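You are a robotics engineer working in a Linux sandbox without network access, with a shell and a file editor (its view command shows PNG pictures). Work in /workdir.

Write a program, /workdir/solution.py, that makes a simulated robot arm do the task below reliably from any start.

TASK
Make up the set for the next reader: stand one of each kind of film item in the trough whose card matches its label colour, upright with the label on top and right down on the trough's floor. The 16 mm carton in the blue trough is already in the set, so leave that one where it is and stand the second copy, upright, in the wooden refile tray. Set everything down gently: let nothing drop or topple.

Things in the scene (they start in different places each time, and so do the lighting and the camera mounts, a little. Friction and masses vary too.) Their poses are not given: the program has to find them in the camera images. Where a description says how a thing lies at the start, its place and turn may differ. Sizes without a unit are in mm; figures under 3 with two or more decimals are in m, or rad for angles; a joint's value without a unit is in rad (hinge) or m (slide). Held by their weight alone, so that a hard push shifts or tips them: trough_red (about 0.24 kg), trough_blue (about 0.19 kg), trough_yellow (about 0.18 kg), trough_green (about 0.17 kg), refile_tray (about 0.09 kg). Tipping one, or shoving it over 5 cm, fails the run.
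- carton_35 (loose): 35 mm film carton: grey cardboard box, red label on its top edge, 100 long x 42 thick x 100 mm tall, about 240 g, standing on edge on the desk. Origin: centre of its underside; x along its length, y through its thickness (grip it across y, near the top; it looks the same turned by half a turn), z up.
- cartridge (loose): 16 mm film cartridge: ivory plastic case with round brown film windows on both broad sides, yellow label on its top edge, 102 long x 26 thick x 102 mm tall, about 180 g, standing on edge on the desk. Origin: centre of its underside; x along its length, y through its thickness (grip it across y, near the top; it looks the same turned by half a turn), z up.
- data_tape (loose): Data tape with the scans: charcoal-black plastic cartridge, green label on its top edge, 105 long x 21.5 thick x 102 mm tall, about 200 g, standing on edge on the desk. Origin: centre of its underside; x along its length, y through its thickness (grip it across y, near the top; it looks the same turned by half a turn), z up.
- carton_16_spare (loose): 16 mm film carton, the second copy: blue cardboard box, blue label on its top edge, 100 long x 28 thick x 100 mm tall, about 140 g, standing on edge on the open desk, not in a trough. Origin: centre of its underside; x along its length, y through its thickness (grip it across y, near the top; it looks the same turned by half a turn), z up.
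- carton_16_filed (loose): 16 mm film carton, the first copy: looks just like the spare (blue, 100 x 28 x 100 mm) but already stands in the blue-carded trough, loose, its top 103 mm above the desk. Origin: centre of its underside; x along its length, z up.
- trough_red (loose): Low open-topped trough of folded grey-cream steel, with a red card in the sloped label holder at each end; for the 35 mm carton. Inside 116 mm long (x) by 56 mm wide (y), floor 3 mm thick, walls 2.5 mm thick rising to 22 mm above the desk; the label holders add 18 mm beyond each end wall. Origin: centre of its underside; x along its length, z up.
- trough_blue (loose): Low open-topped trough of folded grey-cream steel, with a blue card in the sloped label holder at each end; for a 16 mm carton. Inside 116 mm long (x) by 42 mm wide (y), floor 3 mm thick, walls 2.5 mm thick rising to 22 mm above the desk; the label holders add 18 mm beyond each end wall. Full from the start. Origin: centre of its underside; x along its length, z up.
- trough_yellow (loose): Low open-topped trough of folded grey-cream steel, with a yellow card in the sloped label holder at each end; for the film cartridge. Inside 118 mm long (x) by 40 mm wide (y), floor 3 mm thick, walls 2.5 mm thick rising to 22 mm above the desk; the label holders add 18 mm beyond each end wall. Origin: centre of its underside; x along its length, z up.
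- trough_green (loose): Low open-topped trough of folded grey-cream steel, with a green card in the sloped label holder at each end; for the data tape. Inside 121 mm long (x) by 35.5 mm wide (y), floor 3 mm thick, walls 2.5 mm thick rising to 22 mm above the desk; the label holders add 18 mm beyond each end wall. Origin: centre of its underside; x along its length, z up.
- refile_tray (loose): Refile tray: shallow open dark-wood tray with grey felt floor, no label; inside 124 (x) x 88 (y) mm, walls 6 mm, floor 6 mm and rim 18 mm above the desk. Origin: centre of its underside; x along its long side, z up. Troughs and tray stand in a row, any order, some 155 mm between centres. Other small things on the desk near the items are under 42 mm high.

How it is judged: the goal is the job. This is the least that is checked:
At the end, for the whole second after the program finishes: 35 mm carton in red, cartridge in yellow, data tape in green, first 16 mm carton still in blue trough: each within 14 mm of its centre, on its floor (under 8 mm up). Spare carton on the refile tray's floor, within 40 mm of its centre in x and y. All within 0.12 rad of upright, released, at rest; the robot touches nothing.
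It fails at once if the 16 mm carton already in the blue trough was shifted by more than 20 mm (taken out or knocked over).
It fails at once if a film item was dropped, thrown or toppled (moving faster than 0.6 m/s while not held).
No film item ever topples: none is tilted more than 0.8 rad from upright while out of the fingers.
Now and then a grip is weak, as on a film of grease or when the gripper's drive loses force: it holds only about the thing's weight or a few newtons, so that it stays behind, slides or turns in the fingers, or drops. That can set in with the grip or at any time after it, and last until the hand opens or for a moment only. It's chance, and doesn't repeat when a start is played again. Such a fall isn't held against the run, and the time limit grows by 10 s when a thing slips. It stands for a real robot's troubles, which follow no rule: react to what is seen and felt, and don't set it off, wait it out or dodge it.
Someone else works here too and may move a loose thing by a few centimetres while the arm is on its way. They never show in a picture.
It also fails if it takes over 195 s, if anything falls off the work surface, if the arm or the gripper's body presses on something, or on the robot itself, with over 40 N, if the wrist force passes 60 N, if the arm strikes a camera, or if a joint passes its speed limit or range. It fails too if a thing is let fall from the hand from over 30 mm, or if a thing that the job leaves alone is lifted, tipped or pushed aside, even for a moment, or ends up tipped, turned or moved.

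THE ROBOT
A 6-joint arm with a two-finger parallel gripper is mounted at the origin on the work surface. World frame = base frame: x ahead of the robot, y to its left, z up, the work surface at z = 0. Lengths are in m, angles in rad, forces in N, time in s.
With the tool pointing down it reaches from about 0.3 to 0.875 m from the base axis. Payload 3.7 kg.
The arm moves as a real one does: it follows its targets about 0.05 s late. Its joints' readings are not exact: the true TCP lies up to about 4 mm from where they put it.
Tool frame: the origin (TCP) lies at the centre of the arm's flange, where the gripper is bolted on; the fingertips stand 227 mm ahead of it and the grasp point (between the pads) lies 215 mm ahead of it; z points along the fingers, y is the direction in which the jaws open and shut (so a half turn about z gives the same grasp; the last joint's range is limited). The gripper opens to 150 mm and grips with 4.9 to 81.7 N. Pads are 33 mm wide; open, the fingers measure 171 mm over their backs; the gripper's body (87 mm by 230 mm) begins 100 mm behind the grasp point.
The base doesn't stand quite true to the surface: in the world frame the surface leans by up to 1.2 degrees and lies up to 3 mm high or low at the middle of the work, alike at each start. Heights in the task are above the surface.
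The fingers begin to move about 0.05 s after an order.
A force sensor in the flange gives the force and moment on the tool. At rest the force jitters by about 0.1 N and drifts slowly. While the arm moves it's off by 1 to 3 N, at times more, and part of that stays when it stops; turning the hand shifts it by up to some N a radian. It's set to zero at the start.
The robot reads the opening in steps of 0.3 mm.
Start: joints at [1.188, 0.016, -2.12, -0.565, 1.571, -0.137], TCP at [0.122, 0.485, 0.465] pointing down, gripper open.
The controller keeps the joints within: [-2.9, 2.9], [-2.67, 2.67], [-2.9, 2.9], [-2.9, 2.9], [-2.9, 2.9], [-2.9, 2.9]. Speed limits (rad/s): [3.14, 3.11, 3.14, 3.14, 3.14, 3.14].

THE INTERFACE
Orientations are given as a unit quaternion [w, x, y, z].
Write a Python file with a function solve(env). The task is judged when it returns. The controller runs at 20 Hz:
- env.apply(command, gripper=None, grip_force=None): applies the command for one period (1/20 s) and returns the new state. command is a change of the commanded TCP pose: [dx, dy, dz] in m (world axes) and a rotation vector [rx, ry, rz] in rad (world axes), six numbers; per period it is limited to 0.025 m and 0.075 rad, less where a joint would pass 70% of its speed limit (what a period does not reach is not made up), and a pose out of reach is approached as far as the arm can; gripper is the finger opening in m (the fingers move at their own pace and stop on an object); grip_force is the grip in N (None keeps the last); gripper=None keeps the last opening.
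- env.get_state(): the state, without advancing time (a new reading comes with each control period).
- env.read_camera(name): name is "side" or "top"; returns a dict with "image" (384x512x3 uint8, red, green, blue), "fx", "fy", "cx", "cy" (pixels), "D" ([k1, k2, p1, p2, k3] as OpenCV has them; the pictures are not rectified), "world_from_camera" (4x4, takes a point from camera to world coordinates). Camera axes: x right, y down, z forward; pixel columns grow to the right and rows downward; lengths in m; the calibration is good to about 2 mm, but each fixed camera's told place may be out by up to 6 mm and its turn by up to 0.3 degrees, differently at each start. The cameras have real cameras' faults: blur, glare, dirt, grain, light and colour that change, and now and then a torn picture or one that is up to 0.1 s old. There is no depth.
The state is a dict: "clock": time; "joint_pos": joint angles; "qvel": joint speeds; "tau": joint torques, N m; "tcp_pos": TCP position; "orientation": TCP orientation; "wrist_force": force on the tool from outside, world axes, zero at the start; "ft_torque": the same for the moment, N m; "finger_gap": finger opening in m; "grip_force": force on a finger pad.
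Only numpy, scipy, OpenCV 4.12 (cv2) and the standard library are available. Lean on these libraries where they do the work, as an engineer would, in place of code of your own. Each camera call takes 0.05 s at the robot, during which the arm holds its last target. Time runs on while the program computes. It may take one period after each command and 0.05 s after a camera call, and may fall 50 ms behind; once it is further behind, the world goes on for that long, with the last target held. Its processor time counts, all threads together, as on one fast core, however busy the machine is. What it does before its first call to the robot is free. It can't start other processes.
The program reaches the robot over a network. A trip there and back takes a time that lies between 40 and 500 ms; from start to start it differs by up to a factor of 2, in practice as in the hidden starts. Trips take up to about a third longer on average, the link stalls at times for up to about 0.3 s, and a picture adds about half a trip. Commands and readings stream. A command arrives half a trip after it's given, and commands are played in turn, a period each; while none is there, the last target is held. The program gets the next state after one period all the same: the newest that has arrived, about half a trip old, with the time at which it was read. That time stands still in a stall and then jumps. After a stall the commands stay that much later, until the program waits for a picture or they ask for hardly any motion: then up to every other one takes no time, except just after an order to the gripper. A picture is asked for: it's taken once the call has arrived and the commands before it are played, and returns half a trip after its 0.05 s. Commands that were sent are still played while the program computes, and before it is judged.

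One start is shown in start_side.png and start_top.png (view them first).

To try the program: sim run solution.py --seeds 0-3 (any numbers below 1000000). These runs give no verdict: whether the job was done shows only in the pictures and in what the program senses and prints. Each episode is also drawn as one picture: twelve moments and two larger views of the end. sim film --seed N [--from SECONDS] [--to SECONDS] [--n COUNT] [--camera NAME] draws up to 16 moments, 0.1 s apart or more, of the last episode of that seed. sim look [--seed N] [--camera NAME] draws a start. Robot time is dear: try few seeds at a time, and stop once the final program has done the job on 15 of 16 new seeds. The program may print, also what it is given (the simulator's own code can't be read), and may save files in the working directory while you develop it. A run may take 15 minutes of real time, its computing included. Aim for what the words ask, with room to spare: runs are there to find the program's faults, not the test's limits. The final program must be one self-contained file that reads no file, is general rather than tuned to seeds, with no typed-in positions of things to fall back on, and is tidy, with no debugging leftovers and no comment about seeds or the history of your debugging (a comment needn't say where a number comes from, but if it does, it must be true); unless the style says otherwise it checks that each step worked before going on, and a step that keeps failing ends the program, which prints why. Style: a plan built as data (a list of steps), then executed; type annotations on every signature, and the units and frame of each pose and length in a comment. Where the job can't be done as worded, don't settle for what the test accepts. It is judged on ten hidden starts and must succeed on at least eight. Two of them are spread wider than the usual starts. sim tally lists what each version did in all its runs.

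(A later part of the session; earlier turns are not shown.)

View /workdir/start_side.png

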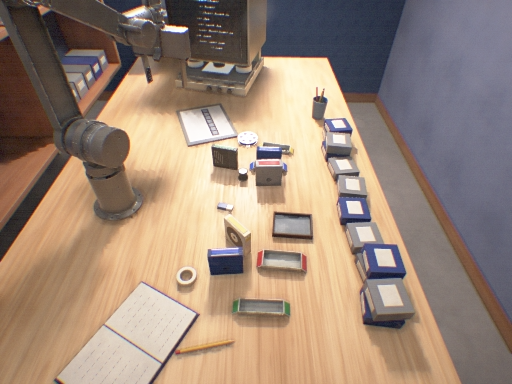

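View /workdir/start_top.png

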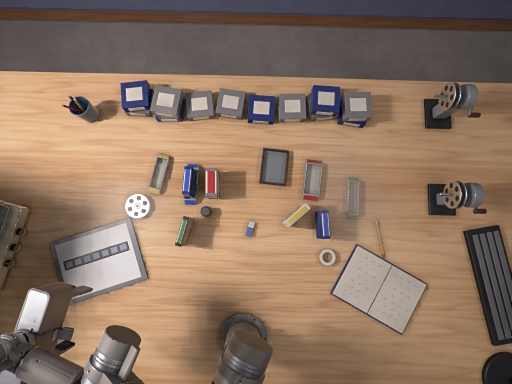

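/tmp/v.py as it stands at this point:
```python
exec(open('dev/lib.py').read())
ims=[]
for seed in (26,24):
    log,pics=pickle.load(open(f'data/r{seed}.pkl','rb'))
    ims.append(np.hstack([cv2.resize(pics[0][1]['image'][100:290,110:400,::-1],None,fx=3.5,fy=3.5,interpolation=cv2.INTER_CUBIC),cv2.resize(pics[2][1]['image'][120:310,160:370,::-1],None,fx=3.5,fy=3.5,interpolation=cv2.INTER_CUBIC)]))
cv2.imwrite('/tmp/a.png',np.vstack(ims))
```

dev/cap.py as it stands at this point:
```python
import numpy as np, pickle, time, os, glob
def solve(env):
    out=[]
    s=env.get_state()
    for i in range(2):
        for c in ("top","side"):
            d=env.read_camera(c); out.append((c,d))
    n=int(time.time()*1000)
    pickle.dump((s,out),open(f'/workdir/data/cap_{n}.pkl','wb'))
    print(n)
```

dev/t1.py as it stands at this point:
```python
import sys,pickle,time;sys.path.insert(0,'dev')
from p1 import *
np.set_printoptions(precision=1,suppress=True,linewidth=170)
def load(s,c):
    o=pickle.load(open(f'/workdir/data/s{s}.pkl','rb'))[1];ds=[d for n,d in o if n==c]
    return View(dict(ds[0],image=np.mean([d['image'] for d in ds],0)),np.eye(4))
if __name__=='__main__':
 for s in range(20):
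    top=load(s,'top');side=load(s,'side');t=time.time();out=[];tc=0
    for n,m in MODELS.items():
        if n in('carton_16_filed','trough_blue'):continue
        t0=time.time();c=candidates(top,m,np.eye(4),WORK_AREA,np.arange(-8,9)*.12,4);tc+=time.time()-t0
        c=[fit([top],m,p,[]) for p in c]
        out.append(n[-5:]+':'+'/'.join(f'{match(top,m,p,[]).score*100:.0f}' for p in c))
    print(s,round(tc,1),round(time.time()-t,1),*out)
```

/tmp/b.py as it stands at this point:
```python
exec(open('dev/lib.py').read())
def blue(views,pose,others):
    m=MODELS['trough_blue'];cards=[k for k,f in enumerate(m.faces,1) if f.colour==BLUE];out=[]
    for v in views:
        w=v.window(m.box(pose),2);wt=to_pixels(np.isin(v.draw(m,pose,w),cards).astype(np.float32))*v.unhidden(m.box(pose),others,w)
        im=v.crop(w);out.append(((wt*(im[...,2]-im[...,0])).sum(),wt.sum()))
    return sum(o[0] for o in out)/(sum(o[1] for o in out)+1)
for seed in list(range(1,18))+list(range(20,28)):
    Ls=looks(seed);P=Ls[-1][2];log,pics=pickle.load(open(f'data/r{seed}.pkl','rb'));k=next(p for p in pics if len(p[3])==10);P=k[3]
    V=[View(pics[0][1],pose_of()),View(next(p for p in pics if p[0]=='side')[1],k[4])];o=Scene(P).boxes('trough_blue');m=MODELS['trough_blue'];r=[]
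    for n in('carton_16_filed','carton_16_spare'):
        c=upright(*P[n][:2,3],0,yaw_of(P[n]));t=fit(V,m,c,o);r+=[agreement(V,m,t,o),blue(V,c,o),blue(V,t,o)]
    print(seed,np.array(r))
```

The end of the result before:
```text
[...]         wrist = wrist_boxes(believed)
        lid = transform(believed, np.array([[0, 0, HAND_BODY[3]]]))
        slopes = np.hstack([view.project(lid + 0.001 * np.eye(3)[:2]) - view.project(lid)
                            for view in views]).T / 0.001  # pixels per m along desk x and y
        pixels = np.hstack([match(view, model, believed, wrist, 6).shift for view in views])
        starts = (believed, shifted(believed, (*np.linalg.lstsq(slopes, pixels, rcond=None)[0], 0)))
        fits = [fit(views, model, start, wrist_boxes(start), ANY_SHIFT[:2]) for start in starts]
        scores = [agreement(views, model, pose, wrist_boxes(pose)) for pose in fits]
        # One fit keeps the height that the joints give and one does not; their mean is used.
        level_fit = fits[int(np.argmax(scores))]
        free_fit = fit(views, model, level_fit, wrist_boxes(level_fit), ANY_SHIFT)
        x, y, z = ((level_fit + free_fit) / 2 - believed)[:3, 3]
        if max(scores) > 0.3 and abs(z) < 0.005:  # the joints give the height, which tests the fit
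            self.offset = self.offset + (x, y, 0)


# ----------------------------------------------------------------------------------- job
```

```bash
cd /workdir; cat > dev/ends.py <<'E'
import sys,glob,os,cv2,numpy as np
ims=[]
for s in sys.argv[1:]:
    f=max(glob.glob(f'/workdir/pics/film_*_{s}.png'),key=os.path.getmtime);i=cv2.imread(f)
    a=cv2.resize(i[675+130:675+290,130:490],None,fx=1.6,fy=1.6,interpolation=cv2.INTER_CUBIC);b=cv2.resize(i[675+120:675+410,600+220:600+440],(364,480),interpolation=cv2.INTER_CUBIC)
    c=np.zeros((480,940,3),np.uint8);c[:256,:576]=a;c[:,576:]=b;c[256:480,:299]=i[:224,:299];cv2.putText(c,s,(330,380),0,2,(255,255,255),3);ims.append(c)
cv2.imwrite('/tmp/a.png',np.vstack([np.hstack(ims[i:i+2]) for i in range(0,len(ims),2)]))
E
sim run solution.py --seeds 100-107 | grep -v drawn; python3 dev/ends.py $(seq 100 107)
```

View /tmp/a.png

```text
seed 100: ran (71.89 s, 6.01 s of it while the program computed)
  peaks (forces smoothed over 0.04 s; joint_speed as a share of its limit): {'wrist_N': 17.91, 'joint_speed': 0.33}
  printed:
    cartridge is 7 mm from where it was
    the set is made up
seed 101: ran (74.96 s, 5.93 s of it while the program computed)
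  peaks (forces smoothed over 0.04 s; joint_speed as a share of its limit): {'wrist_N': 15.43, 'joint_speed': 0.34}
  printed:
    cartridge is 6 mm from where it was
    the set is made up
seed 102: ran (72.16 s, 6.24 s of it while the program computed)
  peaks (forces smoothed over 0.04 s; joint_speed as a share of its limit): {'wrist_N': 21.62, 'joint_speed': 0.35}; upsets: ['carton_35 was moved 26 mm at 43.5 s']
  printed:
    data_tape is 8 mm from where it was
    carton_35 is 26 mm from where it was
    the set is made up
seed 103: ran (113.26 s, 9.73 s of it while the program computed)
  peaks (forces smoothed over 0.04 s; joint_speed as a share of its limit): {'wrist_N': 20.53, 'joint_speed': 0.31}; upsets: ['carton_35 was moved 18 mm at 23.3 s']
  printed:
    find_all failed: cannot see trough_yellow standing upright (likeness 0.42)
    carton_35 is 18 mm from where it was
    the grip faded to 12 N; squeezing harder
    carton_16_spare has slipped in the fingers
    lift carton_16_spare failed: the grip was too weak to trust
    carton_16_spare is 6 mm from where it was
    the set is made up
seed 104: ran (79.04 s, 7.08 s of it while the program computed)
  peaks (forces smoothed over 0.04 s; joint_speed as a share of its limit): {'wrist_N': 22.63, 'joint_speed': 0.36}
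  printed:
    the grip faded to 9 N; squeezing harder
    lift carton_16_spare failed: the grip was too weak to trust
    the grip faded to 13 N; squeezing harder
    carton_16_spare has slipped in the fingers
    the set is made up
seed 105: ran (80.86 s, 6.24 s of it while the program computed)
  peaks (forces smoothed over 0.04 s; joint_speed as a share of its limit): {'wrist_N': 16.35, 'joint_speed': 0.37}; upsets: ['carton_35 was moved 29 mm at 25.1 s']
  printed:
    carton_35 is 29 mm from where it was
    the grip faded to 17 N; squeezing harder
    the set is made up
seed 106: ran (73.41 s, 5.89 s of it while the program computed)
  peaks (forces smoothed over 0.04 s; joint_speed as a share of its limit): {'wrist_N': 24.97, 'joint_speed': 0.29}
  printed:
    the grip faded to 11 N; squeezing harder
    the set is made up
seed 107: ran (76.78 s, 5.98 s of it while the program computed)
  peaks (forces smoothed over 0.04 s; joint_speed as a share of its limit): {'wrist_N': 20.99, 'joint_speed': 0.31}
  printed:
    the set is made up
8 run
```

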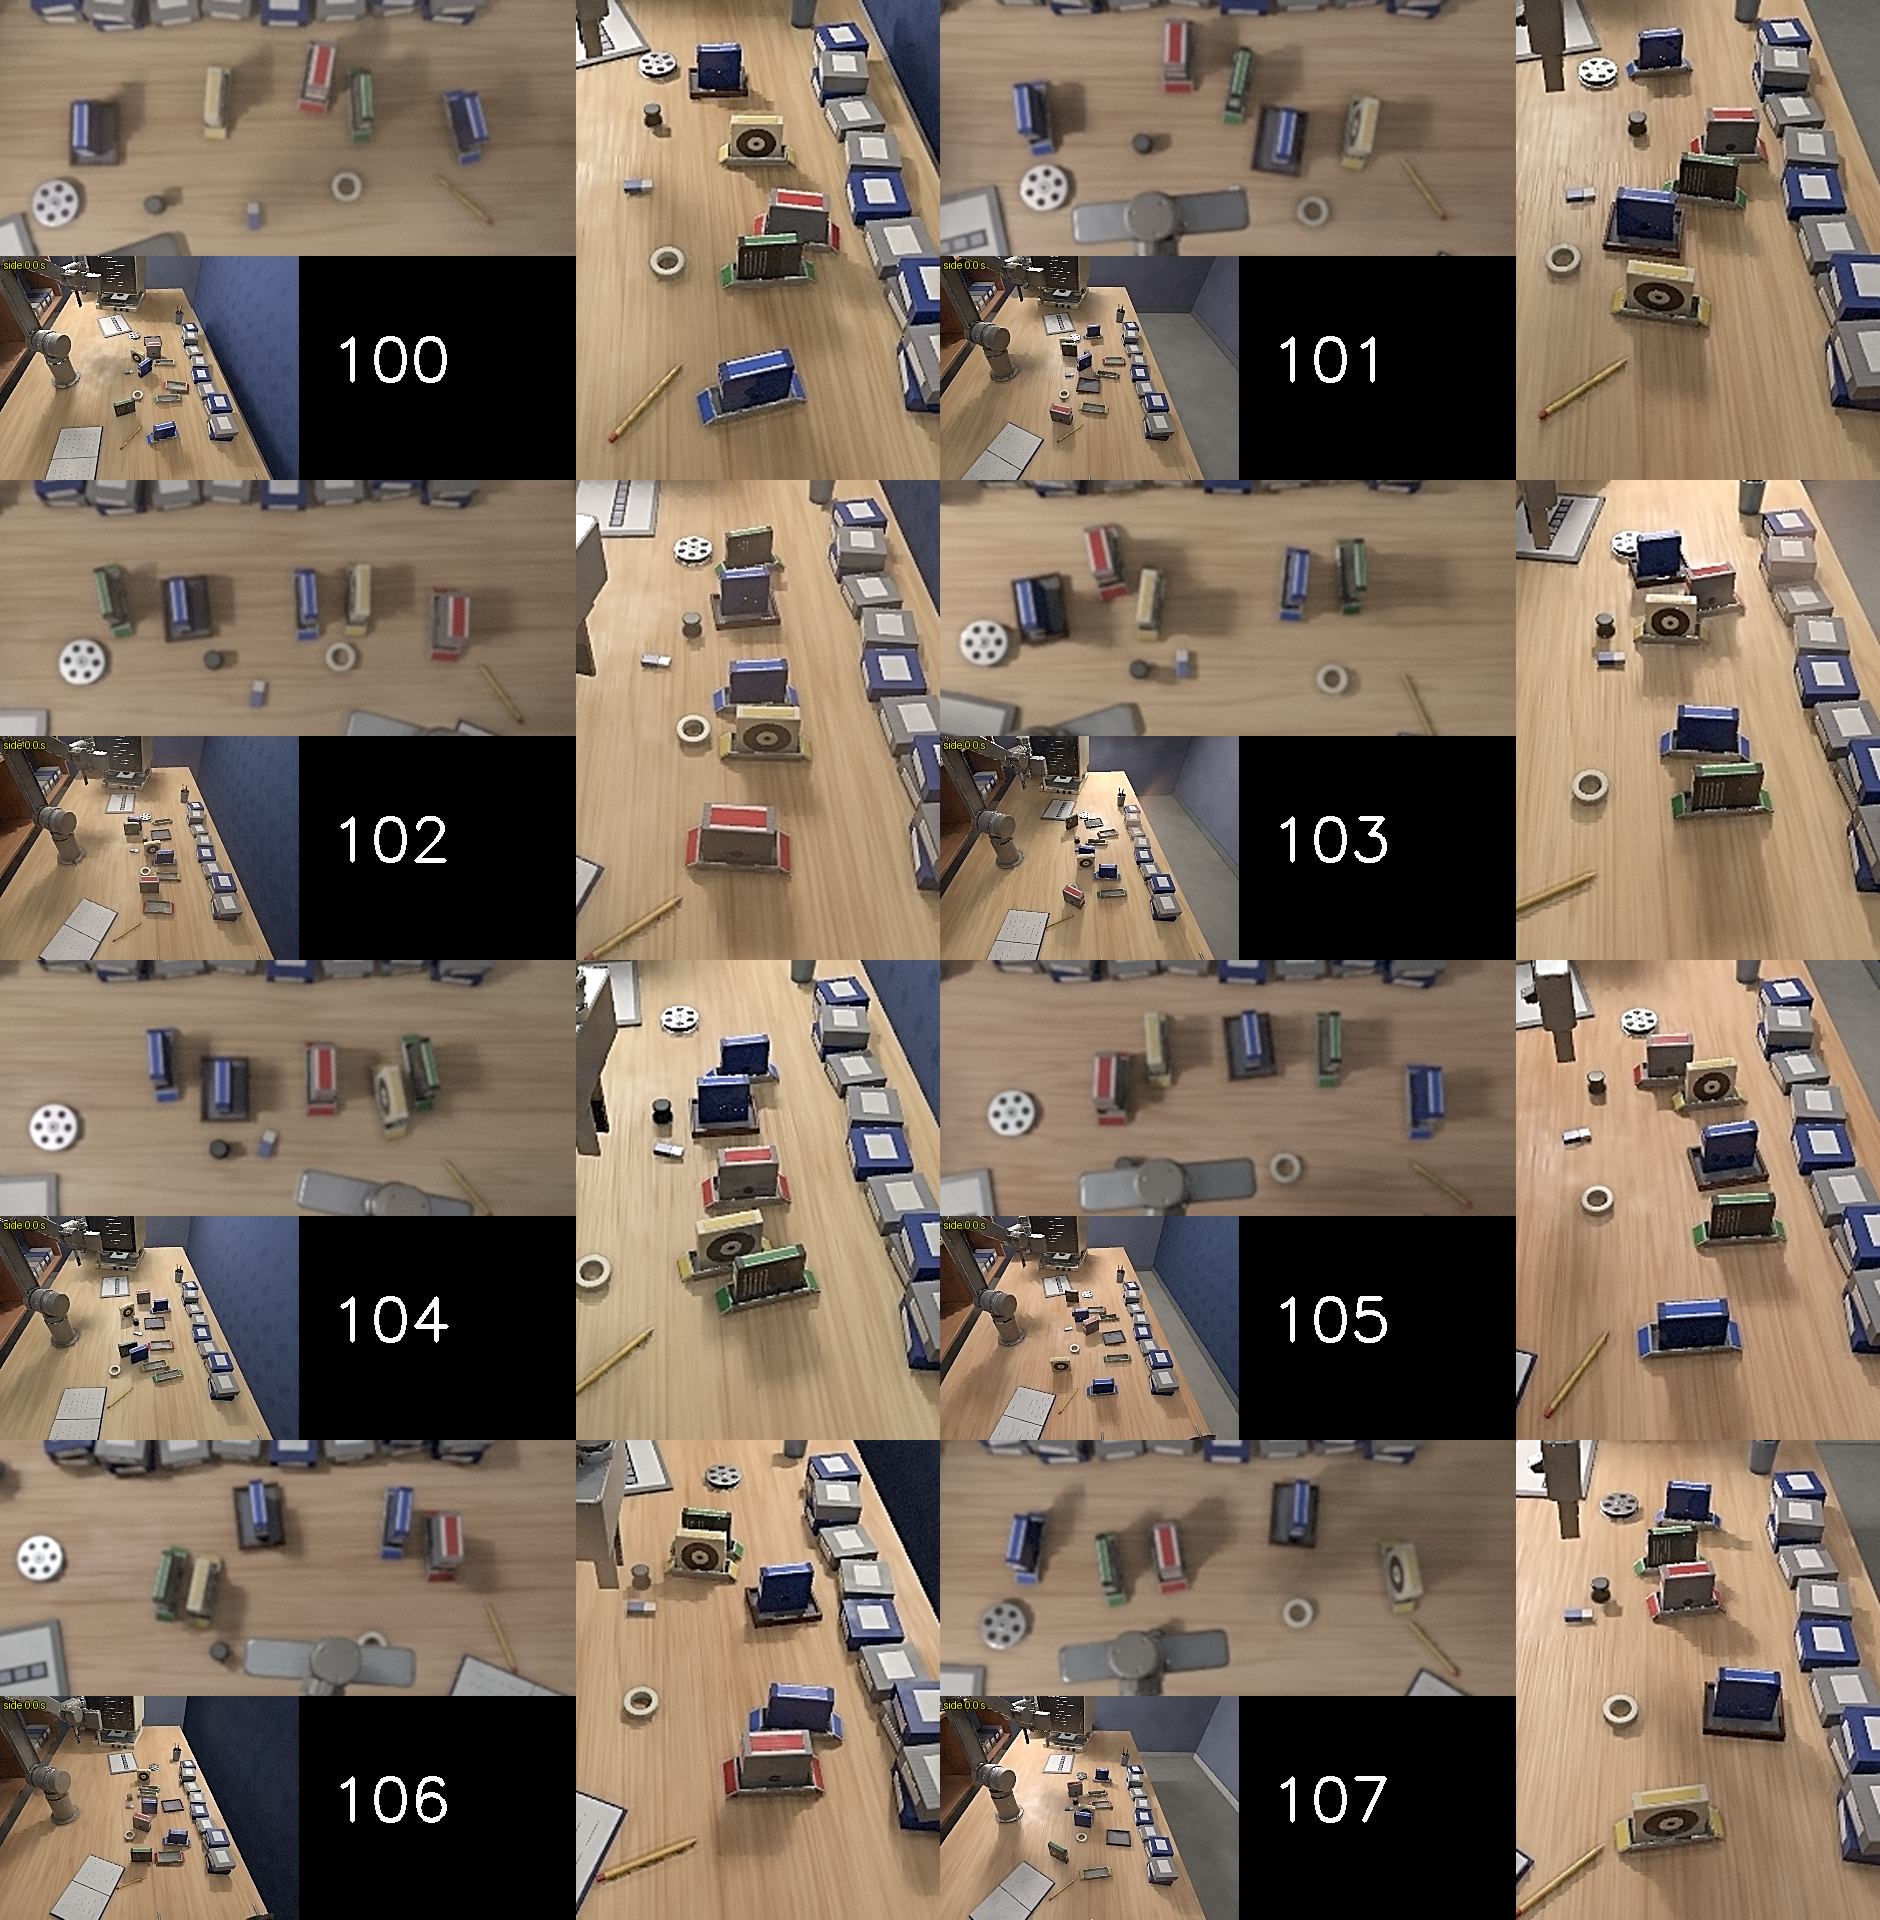

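```bash
cd /workdir; sim run dev/cap.py --seeds 103 > /tmp/o.txt; sim run dev/cap.py --seeds 200-249 >> /tmp/o.txt; python3 - <<'E'
import re,os
t=open('/tmp/o.txt').read()
for s,n in re.findall(r'seed (\d+):.*?printed:\s+(\d+)',t,re.S): os.rename(f'data/cap_{n}.pkl',f'data/s{s}.pkl')
E
cat > dev/t3.py <<'E'
exec(open('dev/lib.py').read())
from multiprocessing import Pool
def load(s):
    st,o=pickle.load(open(f'/workdir/data/s{s}.pkl','rb'))
    return st,[View(dict(ds[0],image=np.mean([d['image'] for d in ds],0)),np.eye(4)) for ds in([d for n,d in o if n==c] for c in('top','side'))]
_ch=Scene.choose
def one(s):
    st,V=load(s);sc=Scene();rec={}
    def ch(self,name,g,views,arm):
        r=[_ch(self,name,[x],views,arm) for x in g];r.sort(key=lambda x:-x[0]);sec=[x[0] for x in r if distance(x[1],r[0][1])>.02]+[0]
        rec[name]=(r[0][0],sec[0]);return r[0]
    Scene.choose=ch;err=''
    try: sc.discover(V,Arm(FE(st)).boxes())
    except StepFailed as e: err=str(e)
    return s,rec,err,sc.poses,sc.side_correction
if __name__=='__main__':
    R=Pool(4).map(one,[*range(20),103,*range(200,250)]);pickle.dump(R,open('/tmp/R3.pkl','wb'))
    for s,rec,err,_,_ in R:
        w={n:np.round(v,2).tolist() for n,v in rec.items() if v[0]<.55 or(v[0]-v[1]<.15 and n!='carton_16_spare')}
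        if w or err:print(s,w,err)
    for n in R[0][1]:
        a=np.array([r[1][n] for r in R if n in r[1]]);print(n,a.mean(0),a[:,0].min().round(2),a[:,1].max().round(2),(a[:,0]-a[:,1]).min().round(2))
E
OMP_NUM_THREADS=1 python3 dev/t3.py
```

```text
0 {'data_tape': [0.74, 0.63]} 
2 {'data_tape': [0.7, 0.57]} 
4 {'data_tape': [0.59, 0.45], 'trough_green': [0.53, 0.34]} 
5 {'data_tape': [0.67, 0.55]} 
6 {'data_tape': [0.72, 0.59]} 
9 {'data_tape': [0.76, 0.63]} 
103 {'refile_tray': [0.59, 0.5], 'trough_red': [0.52, 0.38], 'trough_green': [0.54, 0.34], 'trough_yellow': [0.47, 0.4]} 
202 {'data_tape': [0.66, 0.52]} 
204 {'data_tape': [0.65, 0.54]} 
205 {'data_tape': [0.66, 0.52], 'trough_green': [0.53, 0.35]} 
214 {'data_tape': [0.68, 0.54]} 
219 {'data_tape': [0.63, 0.49]} 
220 {'trough_yellow': [0.54, 0.0]} 
225 {'data_tape': [0.71, 0.56]} 
226 {'trough_yellow': [0.51, 0.34]} 
231 {'data_tape': [0.67, 0.58]} 
232 {'trough_yellow': [0.53, 0.4]} 
239 {'carton_16_filed': [0.37, 0.37]} cannot see carton_16_filed standing upright (likeness 0.37)
241 {'trough_yellow': [0.49, 0.37]} 
244 {'data_tape': [0.65, 0.51]} 
245 {'trough_green': [0.49, 0.36]} 
249 {'data_tape': [0.71, 0.57]} 
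carton_35 [0.88 0.47] 0.67 0.69 0.19
data_tape [0.74 0.51] 0.59 0.63 0.09
cartridge [0.73 0.26] 0.58 0.58 0.19
carton_16_spare [0.86 0.76] 0.75 0.82 0.01
carton_16_filed [0.75 0.39] 0.37 0.59 0.0
refile_tray [0.82 0.5 ] 0.59 0.65 0.1
trough_red [0.74 0.43] 0.52 0.55 0.14
trough_green [0.66 0.39] 0.49 0.57 0.12
trough_yellow [0.67 0.32] 0.47 0.49 0.08
```

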